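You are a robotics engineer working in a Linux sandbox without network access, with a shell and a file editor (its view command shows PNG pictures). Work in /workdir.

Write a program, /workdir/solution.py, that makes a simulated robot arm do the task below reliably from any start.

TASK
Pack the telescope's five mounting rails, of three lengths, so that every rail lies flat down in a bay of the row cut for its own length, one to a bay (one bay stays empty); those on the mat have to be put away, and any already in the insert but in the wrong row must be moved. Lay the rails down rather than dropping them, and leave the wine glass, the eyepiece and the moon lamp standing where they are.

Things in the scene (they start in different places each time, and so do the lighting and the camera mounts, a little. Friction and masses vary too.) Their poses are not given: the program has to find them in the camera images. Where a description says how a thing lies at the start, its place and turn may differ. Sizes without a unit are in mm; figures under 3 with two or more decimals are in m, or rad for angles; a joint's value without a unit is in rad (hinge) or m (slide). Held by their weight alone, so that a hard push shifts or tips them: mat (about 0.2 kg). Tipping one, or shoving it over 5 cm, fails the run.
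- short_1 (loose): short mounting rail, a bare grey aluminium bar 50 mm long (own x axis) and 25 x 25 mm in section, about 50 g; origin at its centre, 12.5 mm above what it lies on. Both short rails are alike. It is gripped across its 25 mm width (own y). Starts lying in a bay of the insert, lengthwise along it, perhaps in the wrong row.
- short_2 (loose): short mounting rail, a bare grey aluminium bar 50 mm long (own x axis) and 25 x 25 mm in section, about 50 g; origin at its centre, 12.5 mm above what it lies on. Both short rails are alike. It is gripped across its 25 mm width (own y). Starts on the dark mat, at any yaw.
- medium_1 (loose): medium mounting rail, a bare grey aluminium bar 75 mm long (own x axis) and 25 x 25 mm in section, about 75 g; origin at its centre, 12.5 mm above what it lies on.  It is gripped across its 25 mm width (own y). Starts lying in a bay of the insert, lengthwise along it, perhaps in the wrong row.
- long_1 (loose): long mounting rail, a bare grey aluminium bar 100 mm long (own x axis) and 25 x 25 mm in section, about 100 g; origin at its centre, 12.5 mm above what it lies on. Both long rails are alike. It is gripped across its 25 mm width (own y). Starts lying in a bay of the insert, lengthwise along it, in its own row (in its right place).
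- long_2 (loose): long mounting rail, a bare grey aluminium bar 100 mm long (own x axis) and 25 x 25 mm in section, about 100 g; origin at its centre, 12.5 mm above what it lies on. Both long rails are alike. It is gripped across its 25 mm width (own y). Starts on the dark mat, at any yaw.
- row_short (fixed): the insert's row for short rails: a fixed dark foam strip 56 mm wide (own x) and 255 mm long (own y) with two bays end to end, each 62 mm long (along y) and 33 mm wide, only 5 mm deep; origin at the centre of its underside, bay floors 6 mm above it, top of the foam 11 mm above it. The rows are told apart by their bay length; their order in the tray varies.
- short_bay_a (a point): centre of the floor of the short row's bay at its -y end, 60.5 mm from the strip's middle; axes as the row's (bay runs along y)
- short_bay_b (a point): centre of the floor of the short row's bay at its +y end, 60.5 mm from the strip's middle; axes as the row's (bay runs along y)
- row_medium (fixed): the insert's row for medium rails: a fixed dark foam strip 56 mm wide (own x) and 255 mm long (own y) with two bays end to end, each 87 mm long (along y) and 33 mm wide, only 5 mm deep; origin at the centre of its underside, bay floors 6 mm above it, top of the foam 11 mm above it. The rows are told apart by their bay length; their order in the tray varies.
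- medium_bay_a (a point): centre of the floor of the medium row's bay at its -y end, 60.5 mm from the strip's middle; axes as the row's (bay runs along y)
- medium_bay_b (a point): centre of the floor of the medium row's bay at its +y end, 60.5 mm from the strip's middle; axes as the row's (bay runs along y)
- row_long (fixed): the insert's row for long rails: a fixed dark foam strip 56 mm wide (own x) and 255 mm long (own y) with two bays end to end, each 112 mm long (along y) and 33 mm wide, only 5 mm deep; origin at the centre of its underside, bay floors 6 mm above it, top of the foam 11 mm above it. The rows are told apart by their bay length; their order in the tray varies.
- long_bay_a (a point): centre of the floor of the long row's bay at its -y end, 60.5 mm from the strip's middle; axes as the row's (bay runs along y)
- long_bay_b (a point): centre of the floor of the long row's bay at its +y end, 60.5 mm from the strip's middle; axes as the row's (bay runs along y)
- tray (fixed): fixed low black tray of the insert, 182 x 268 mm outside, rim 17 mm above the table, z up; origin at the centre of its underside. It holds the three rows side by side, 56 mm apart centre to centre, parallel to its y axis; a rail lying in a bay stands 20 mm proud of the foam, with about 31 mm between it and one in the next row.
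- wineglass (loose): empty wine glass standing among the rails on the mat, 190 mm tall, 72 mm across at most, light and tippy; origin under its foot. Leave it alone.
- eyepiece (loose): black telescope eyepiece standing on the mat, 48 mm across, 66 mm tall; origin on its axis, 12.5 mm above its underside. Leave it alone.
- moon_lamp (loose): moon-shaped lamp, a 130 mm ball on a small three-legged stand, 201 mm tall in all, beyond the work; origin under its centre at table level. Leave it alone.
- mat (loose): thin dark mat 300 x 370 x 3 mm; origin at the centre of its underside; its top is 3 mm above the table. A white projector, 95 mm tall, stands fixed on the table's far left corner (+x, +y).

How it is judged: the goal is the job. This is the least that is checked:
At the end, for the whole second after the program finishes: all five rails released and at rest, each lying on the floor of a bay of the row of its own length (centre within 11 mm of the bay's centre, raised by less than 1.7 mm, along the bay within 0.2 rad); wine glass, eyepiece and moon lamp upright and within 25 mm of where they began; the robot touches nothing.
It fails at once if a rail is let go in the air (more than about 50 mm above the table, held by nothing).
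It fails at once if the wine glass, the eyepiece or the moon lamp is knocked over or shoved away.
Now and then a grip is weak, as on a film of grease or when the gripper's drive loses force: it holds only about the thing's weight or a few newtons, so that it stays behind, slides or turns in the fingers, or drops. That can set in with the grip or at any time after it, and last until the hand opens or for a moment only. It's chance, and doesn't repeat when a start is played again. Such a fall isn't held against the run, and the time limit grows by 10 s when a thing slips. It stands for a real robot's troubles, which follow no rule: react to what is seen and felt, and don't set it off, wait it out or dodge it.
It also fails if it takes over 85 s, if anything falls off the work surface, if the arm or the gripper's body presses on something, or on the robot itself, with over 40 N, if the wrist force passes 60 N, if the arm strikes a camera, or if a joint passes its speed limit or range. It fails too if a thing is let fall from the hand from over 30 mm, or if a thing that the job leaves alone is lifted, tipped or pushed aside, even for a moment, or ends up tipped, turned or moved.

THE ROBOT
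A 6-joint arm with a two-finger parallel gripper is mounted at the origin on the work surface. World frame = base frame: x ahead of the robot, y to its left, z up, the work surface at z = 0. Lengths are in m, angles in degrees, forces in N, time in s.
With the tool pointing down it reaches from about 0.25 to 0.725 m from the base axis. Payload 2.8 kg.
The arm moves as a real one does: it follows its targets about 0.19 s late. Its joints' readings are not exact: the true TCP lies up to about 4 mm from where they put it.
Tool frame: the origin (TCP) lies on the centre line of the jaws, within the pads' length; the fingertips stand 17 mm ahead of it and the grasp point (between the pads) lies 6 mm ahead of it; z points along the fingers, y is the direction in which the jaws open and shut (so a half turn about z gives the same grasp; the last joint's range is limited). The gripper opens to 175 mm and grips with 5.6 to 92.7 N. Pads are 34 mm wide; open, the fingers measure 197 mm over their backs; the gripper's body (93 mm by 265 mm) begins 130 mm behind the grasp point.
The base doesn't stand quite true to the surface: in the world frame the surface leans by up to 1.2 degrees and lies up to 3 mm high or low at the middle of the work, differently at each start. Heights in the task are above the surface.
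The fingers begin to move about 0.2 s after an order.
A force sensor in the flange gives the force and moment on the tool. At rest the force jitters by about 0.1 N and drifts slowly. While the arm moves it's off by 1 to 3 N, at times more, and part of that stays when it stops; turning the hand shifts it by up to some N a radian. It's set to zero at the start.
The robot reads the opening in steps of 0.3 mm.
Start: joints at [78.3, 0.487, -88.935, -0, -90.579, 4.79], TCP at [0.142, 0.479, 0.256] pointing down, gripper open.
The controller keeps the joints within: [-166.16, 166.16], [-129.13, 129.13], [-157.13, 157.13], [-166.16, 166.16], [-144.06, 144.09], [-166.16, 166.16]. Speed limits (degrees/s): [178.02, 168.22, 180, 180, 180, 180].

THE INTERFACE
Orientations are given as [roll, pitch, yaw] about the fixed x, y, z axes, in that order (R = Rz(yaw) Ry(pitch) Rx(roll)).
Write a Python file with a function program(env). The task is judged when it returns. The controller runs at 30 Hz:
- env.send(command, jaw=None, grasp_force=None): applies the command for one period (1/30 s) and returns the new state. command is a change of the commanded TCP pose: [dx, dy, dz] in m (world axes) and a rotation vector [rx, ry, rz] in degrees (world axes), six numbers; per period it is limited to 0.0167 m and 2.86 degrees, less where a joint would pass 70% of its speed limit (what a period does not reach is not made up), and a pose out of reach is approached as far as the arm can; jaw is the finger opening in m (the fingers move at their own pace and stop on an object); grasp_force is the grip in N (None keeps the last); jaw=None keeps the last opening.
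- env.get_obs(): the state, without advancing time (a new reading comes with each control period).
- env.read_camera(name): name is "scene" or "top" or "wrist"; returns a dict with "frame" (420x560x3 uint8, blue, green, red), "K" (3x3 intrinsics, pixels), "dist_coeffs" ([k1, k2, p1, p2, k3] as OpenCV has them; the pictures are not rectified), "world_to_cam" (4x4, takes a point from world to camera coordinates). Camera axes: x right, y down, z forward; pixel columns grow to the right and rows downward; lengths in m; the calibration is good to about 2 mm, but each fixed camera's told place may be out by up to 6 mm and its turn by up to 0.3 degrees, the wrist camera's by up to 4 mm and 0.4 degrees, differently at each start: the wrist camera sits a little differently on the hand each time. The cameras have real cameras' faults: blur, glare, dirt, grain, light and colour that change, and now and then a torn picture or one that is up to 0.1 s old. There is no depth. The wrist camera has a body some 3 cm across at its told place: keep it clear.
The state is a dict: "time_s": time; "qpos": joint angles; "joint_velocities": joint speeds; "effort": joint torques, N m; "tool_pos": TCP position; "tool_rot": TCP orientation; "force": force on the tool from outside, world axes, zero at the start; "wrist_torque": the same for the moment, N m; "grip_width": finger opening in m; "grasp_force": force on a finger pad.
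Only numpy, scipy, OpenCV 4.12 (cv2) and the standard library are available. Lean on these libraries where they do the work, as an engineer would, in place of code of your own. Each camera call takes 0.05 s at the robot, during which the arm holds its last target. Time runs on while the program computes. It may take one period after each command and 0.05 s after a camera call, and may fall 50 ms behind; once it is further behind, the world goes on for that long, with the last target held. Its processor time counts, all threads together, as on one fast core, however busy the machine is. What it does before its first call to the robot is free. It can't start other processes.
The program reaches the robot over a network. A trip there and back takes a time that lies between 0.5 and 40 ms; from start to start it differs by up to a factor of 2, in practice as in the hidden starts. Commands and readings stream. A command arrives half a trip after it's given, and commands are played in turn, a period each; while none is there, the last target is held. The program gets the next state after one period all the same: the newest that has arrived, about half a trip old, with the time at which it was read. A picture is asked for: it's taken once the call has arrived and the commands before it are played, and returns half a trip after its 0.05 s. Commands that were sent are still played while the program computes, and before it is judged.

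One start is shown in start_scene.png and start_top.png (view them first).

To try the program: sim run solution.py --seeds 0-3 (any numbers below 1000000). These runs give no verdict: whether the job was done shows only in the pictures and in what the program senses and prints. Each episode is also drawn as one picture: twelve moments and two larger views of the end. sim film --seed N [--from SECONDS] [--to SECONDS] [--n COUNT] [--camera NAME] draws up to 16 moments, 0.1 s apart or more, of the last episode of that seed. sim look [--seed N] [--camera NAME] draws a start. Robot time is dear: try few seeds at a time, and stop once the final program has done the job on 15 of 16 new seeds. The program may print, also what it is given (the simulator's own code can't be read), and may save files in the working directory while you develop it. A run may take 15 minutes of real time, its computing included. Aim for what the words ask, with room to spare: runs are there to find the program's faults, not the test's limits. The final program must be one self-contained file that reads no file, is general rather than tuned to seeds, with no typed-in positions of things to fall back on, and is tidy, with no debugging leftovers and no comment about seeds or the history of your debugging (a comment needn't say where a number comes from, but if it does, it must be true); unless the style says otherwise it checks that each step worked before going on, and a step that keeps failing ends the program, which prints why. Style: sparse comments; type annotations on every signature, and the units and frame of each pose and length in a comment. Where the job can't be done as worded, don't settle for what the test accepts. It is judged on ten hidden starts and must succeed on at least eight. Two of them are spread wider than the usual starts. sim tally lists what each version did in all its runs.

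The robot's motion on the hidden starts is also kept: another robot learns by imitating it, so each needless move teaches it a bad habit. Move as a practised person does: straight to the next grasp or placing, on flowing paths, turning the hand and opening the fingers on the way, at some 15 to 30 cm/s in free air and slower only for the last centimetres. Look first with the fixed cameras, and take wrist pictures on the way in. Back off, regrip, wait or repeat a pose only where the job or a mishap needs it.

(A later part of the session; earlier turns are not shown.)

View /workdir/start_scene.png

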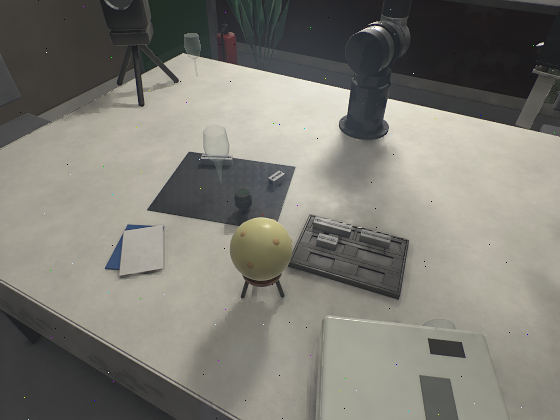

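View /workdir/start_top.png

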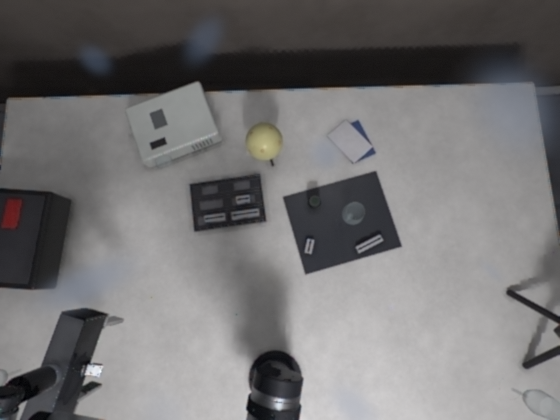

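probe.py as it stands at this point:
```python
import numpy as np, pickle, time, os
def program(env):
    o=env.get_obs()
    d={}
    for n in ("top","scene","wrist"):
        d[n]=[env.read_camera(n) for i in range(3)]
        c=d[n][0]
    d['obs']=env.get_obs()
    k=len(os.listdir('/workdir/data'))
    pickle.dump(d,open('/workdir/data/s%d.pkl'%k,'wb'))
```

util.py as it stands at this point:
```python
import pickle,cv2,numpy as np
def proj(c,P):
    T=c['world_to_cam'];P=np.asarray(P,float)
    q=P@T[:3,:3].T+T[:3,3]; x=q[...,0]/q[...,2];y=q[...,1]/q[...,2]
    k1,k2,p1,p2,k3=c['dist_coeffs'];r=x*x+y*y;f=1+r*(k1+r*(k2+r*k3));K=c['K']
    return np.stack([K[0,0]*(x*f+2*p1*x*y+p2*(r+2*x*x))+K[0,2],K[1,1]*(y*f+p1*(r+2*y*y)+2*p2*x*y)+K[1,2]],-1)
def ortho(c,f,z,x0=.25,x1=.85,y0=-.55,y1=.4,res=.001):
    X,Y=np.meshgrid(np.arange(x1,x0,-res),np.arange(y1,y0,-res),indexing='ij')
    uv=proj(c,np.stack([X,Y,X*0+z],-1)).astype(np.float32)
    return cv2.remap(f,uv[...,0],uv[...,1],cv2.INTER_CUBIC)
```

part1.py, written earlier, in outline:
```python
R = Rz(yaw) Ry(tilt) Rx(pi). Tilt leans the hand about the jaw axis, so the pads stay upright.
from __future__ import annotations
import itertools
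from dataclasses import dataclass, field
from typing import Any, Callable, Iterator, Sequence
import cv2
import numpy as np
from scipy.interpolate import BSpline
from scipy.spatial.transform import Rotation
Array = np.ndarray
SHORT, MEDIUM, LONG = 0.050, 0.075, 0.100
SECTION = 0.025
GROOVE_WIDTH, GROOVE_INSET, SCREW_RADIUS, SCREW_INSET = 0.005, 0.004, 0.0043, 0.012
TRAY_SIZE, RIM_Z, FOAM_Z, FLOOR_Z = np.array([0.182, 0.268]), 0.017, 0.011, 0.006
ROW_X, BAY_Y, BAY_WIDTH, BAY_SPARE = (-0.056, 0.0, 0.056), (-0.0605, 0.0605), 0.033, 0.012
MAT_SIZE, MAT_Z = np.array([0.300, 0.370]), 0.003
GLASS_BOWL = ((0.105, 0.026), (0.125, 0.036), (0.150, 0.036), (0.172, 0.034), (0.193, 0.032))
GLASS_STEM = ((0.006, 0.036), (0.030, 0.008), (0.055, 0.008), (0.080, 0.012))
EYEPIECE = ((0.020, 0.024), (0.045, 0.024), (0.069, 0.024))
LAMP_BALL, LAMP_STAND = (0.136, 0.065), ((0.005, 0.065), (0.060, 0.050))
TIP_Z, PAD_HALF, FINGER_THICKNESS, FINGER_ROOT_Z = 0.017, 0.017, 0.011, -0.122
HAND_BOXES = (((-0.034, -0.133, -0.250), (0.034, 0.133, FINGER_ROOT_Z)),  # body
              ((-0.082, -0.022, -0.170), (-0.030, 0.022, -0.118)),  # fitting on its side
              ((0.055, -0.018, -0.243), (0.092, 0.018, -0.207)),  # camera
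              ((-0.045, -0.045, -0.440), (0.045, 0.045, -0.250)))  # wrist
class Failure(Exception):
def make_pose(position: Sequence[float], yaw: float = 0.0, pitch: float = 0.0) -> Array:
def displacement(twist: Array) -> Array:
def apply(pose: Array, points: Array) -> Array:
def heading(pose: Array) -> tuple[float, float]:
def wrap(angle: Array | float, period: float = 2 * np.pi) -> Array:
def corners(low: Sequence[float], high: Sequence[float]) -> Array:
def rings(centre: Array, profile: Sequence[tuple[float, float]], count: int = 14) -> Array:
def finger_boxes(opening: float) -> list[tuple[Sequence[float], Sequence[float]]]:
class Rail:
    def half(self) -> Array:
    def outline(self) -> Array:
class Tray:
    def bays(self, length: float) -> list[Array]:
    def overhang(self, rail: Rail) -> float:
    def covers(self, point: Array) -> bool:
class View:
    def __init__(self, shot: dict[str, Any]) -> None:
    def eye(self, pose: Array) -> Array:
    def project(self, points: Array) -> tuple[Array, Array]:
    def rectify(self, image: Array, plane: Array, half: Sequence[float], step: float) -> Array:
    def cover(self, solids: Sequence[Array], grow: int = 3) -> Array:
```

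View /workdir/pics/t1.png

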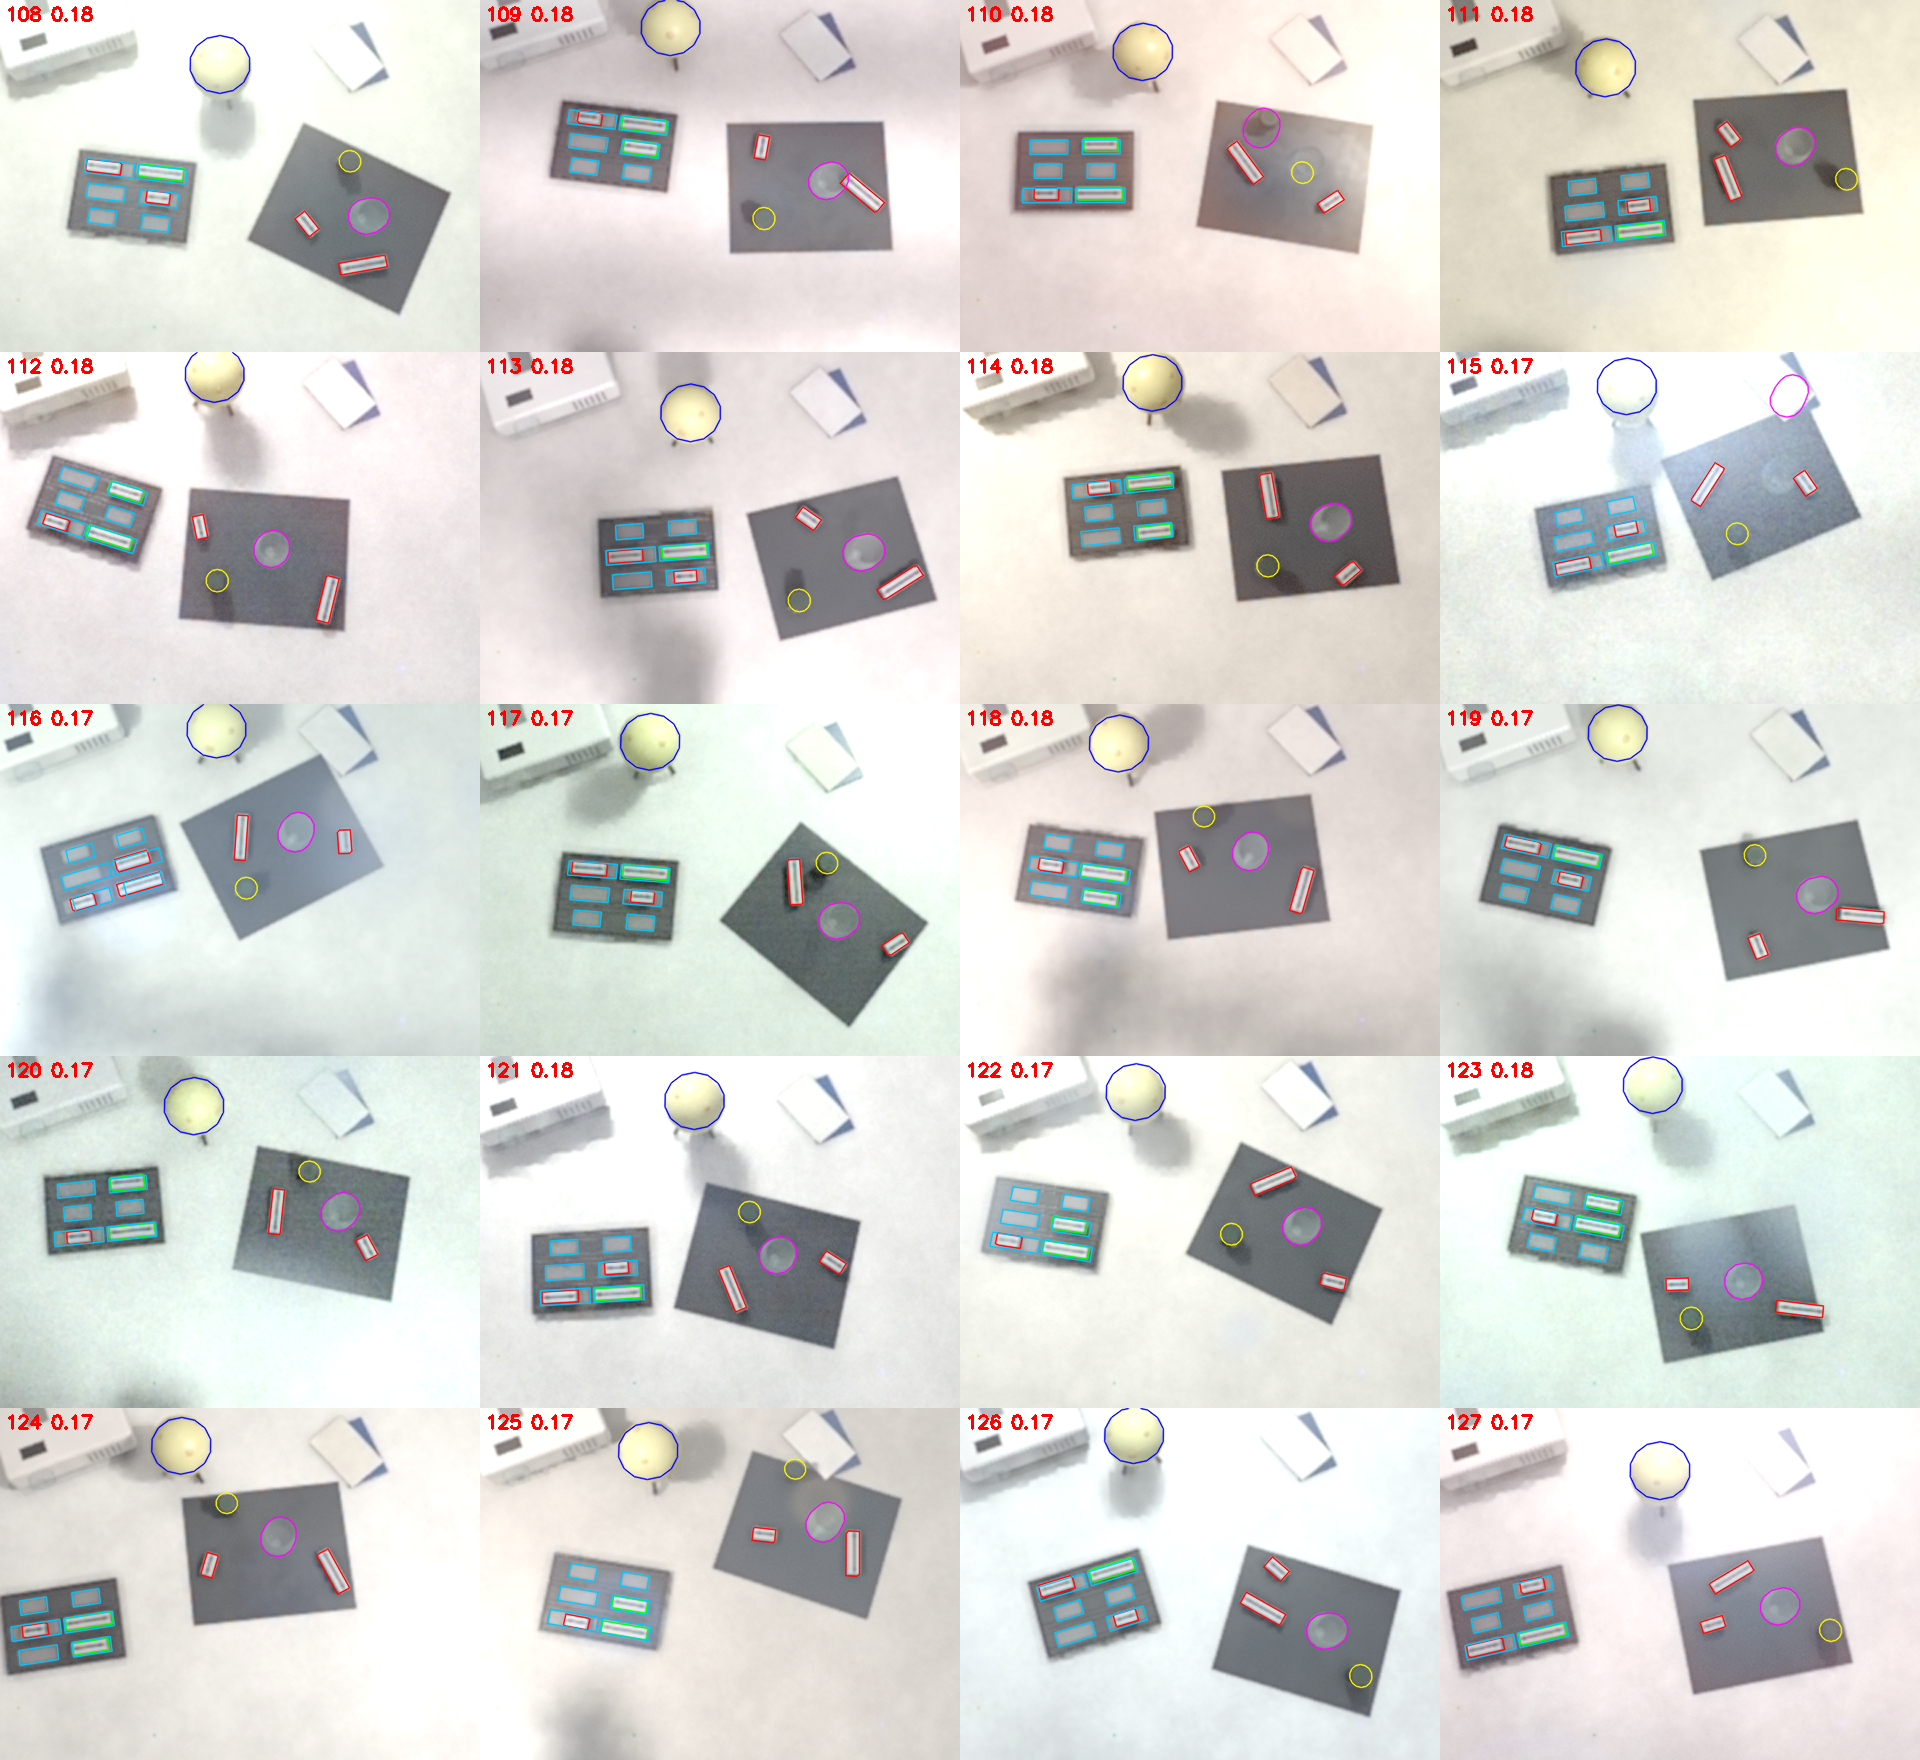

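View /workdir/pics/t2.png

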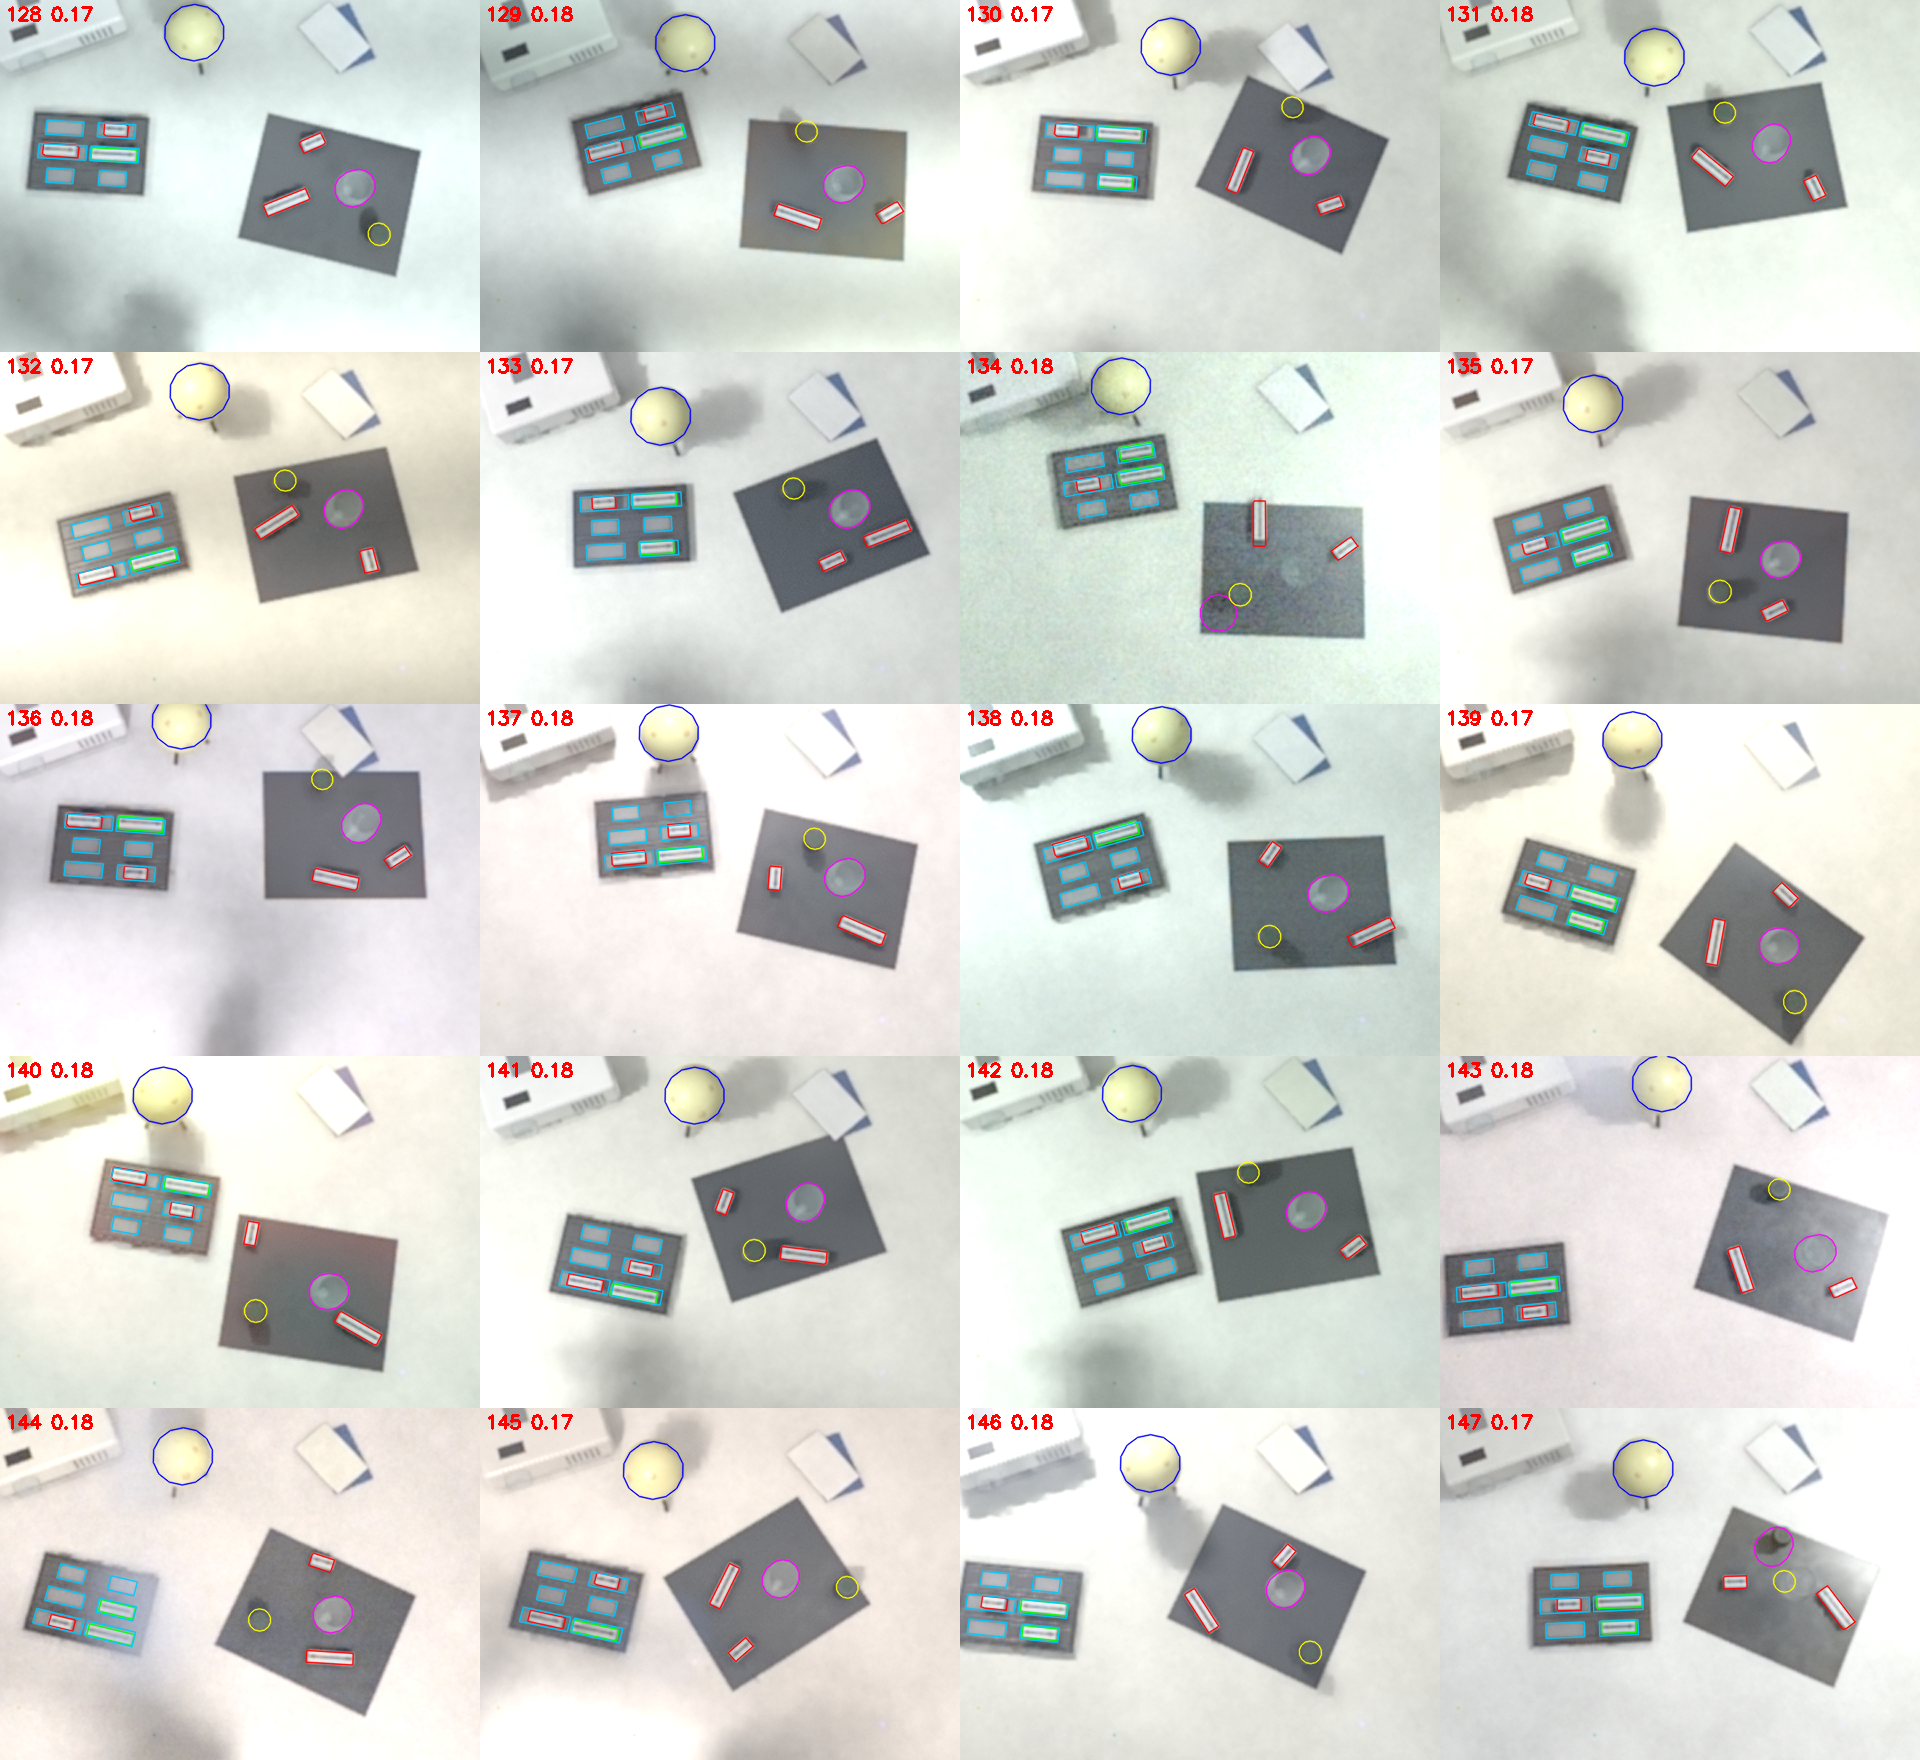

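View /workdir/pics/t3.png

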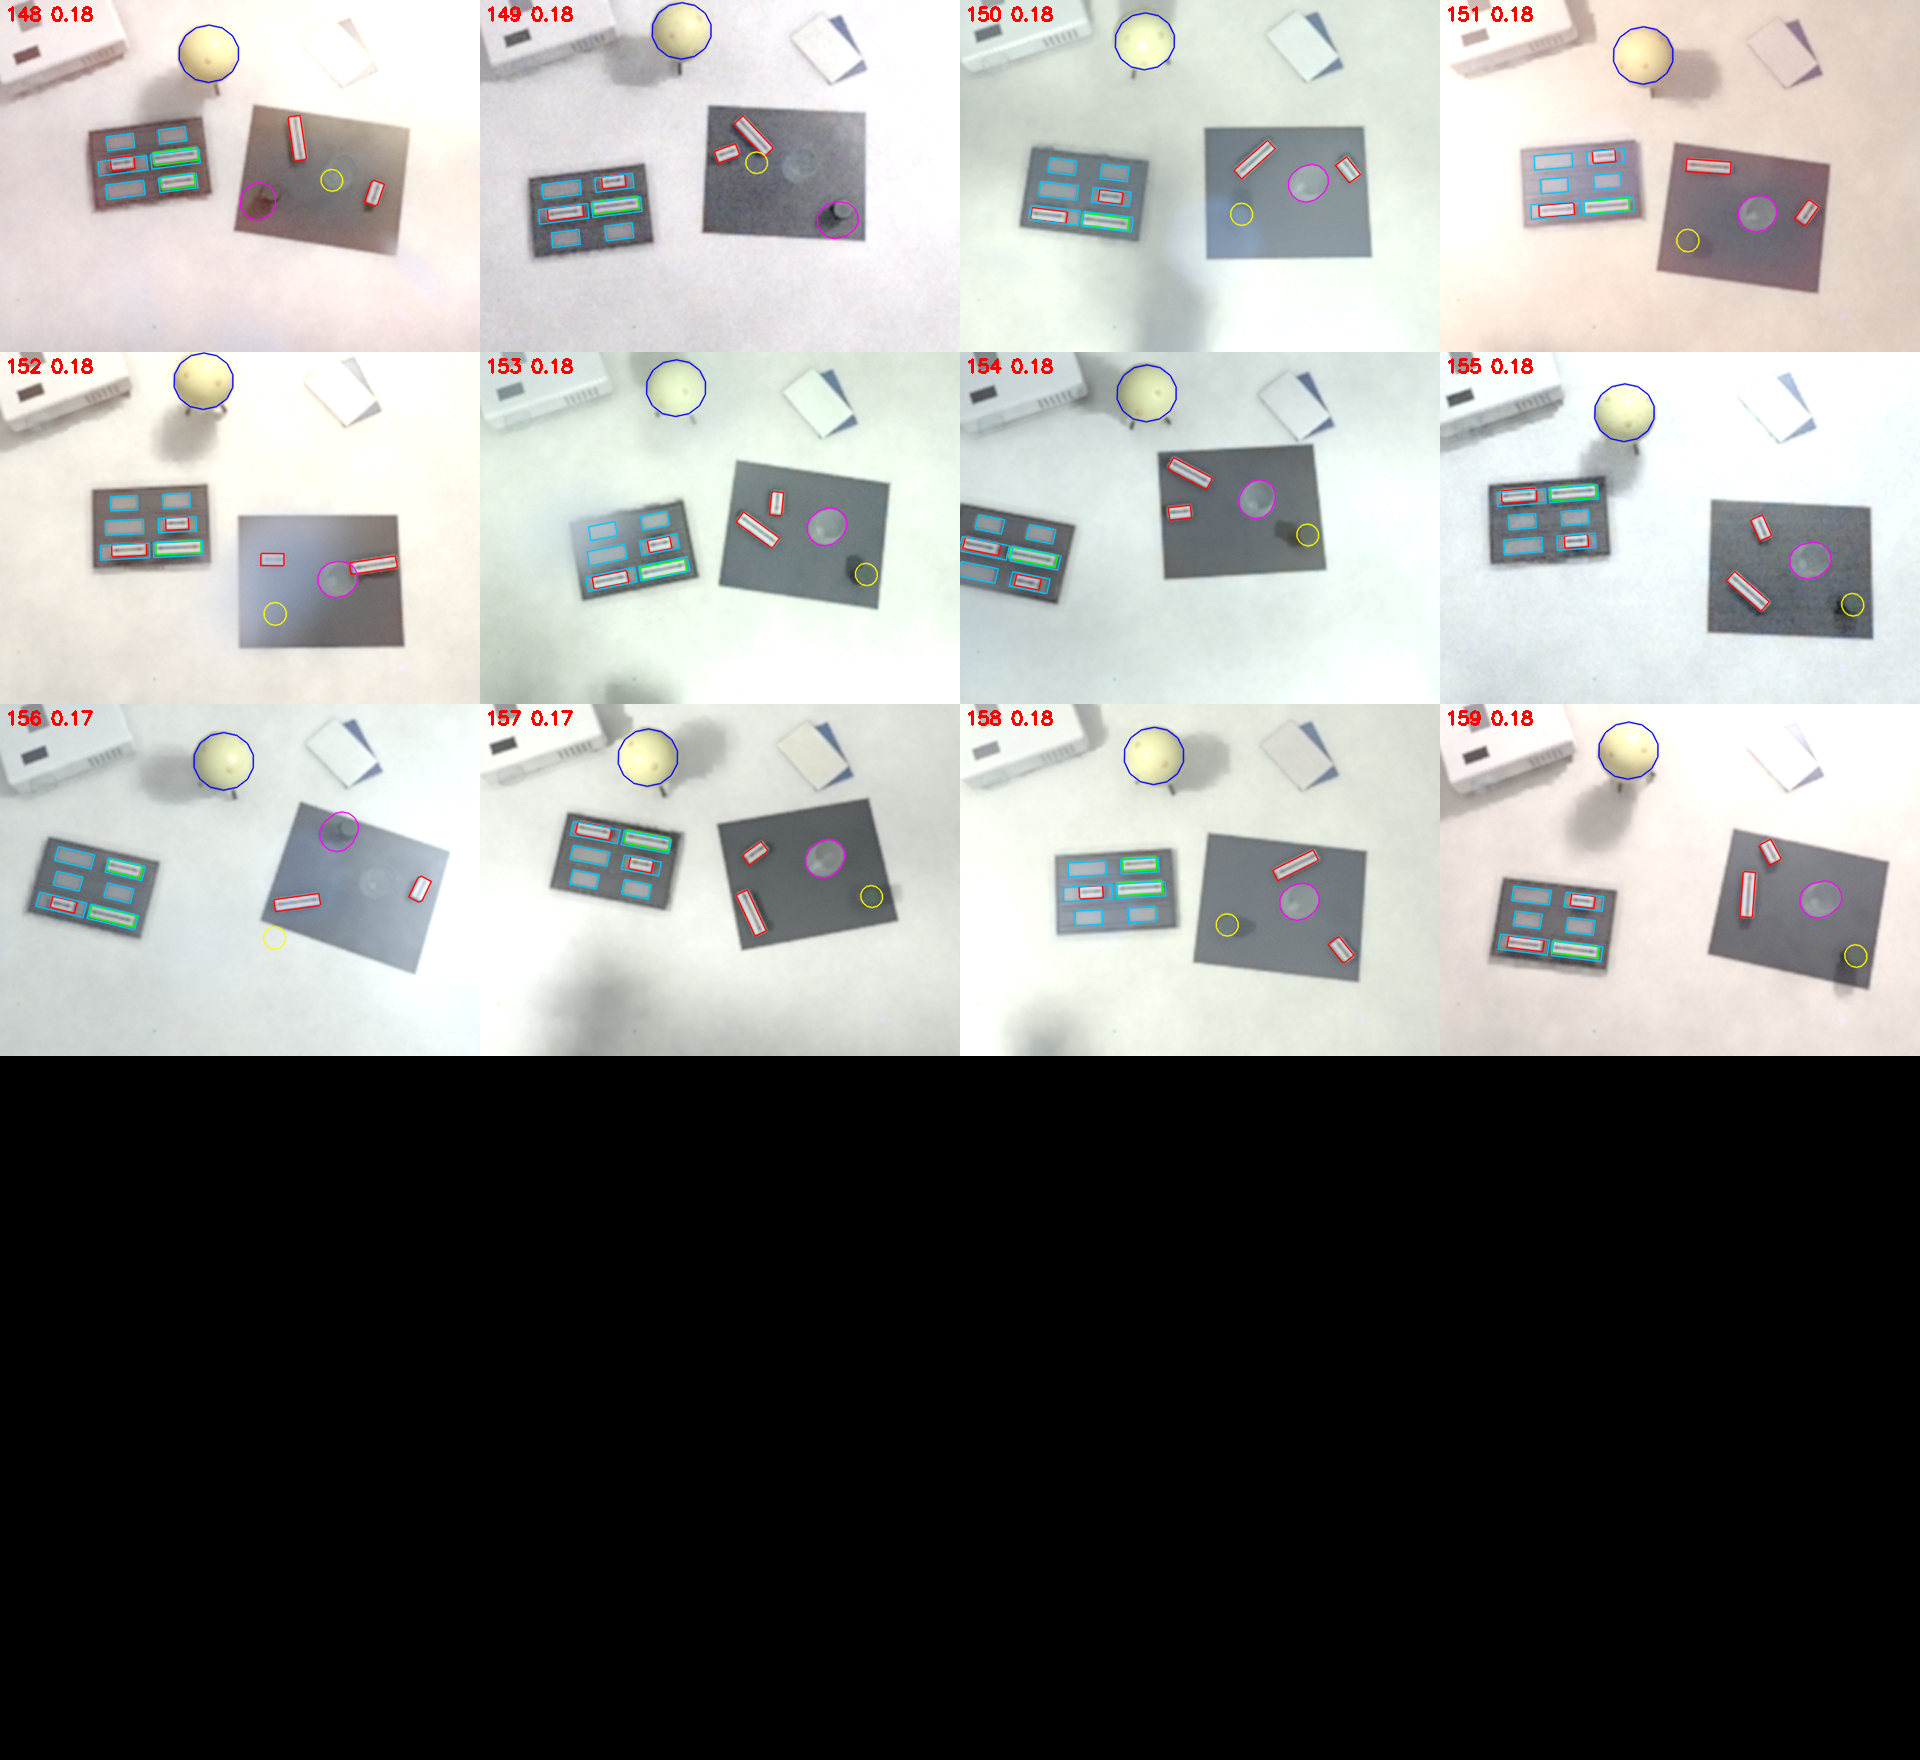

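```bash
cd /workdir; cat > probe.py <<'E'
import pickle, uuid
def program(env):
    d={n:[env.read_camera(n) for i in range(k)] for n,k in (("top",3),("scene",3),("wrist",2))}
    d['obs']=env.get_obs()
    n=uuid.uuid4().hex[:6]; print(n)
    pickle.dump(d,open('/workdir/data/h%s.pkl'%n,'wb'))
E
for s in 102 110 115 134 147 148 149 156; do n=$(sim run probe.py --seeds $s | grep -A1 printed | tail -1 | tr -d ' '); mv data/h$n.pkl data/s$s.pkl; done; ls data
cat > v5.py <<'E'
from util import *
import part1 as S
def med(l):
    c=dict(l[0]);c['frame']=np.median([x['frame'] for x in l],0);return S.View(c)
sc=pickle.load(open('scenes.pkl','rb'))
ims=[]
for k in (102,110,115,134,147,148,149,156):
    d=pickle.load(open(f'data/s{k}.pkl','rb'));top,side=med(d['top']),med(d['scene'])
    s=S.survey(top,side);row=[]
    o=[]
    for m in S.DBG:
        m=m.copy();_,a,_,l=cv2.minMaxLoc(m);cv2.circle(m,l,22,0,-1);o+=[round(a,2),round(float(m.max()),2),l]
    print(k,o)
    for v,r in((top,60),(side,90)):
        q=v.project(np.array([s.glass+[0,0,.08]]))[0][0].astype(int)
        im=cv2.resize(v.colour[q[1]-r:q[1]+r,q[0]-r:q[0]+r],(480,480),interpolation=cv2.INTER_CUBIC)
        im=(255*(im/np.percentile(im,97))).clip(0,255).astype(np.uint8)
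        for P,col in((S.rings(s.glass,S.GLASS_BOWL[-1:]+S.GLASS_STEM[:1]),(0,0,255)),(S.rings(s.eyepiece,S.EYEPIECE[-1:]),(0,255,255))):
          for u in (v.project(P)[0]-q+r+.5)*240/r: cv2.circle(im,tuple(u.astype(int).tolist()),1,col,-1)
        row.append(im)
    ims.append(np.hstack(row))
cv2.imwrite('pics/z.png',np.vstack([np.hstack(ims[i:i+2]) for i in range(0,8,2)]))
E
python3 v5.py
```

View /workdir/pics/z.png

```text
s0.pkl
s1.pkl
s10.pkl
s102.pkl
s11.pkl
s110.pkl
s115.pkl
s134.pkl
s147.pkl
s148.pkl
s149.pkl
s156.pkl
s2.pkl
s3.pkl
s4.pkl
s5.pkl
s6.pkl
s7.pkl
s8.pkl
s9.pkl
102 [0.69, 0.68, (88, 104), 0.54, 0.37, (125, 162), 0.64, 0.42, (89, 103)]
110 [0.62, 0.48, (92, 103), 0.41, 0.39, (124, 154), 0.53, 0.44, (100, 108)]
115 [0.59, 0.48, (91, 105), 0.44, 0.39, (130, 190), 0.6, 0.34, (86, 100)]
134 [0.69, 0.52, (90, 107), 0.43, 0.38, (137, 183), 0.62, 0.44, (89, 113)]
147 [0.62, 0.56, (96, 107), 0.44, 0.37, (122, 148), 0.6, 0.39, (96, 108)]
148 [0.68, 0.5, (92, 106), 0.48, 0.39, (49, 183), 0.63, 0.35, (91, 103)]
149 [0.68, 0.44, (91, 105), 0.43, 0.43, (91, 105), 0.5, 0.37, (96, 109)]
156 [0.64, 0.45, (89, 102), 0.37, 0.31, (126, 159), 0.72, 0.43, (85, 98)]
```

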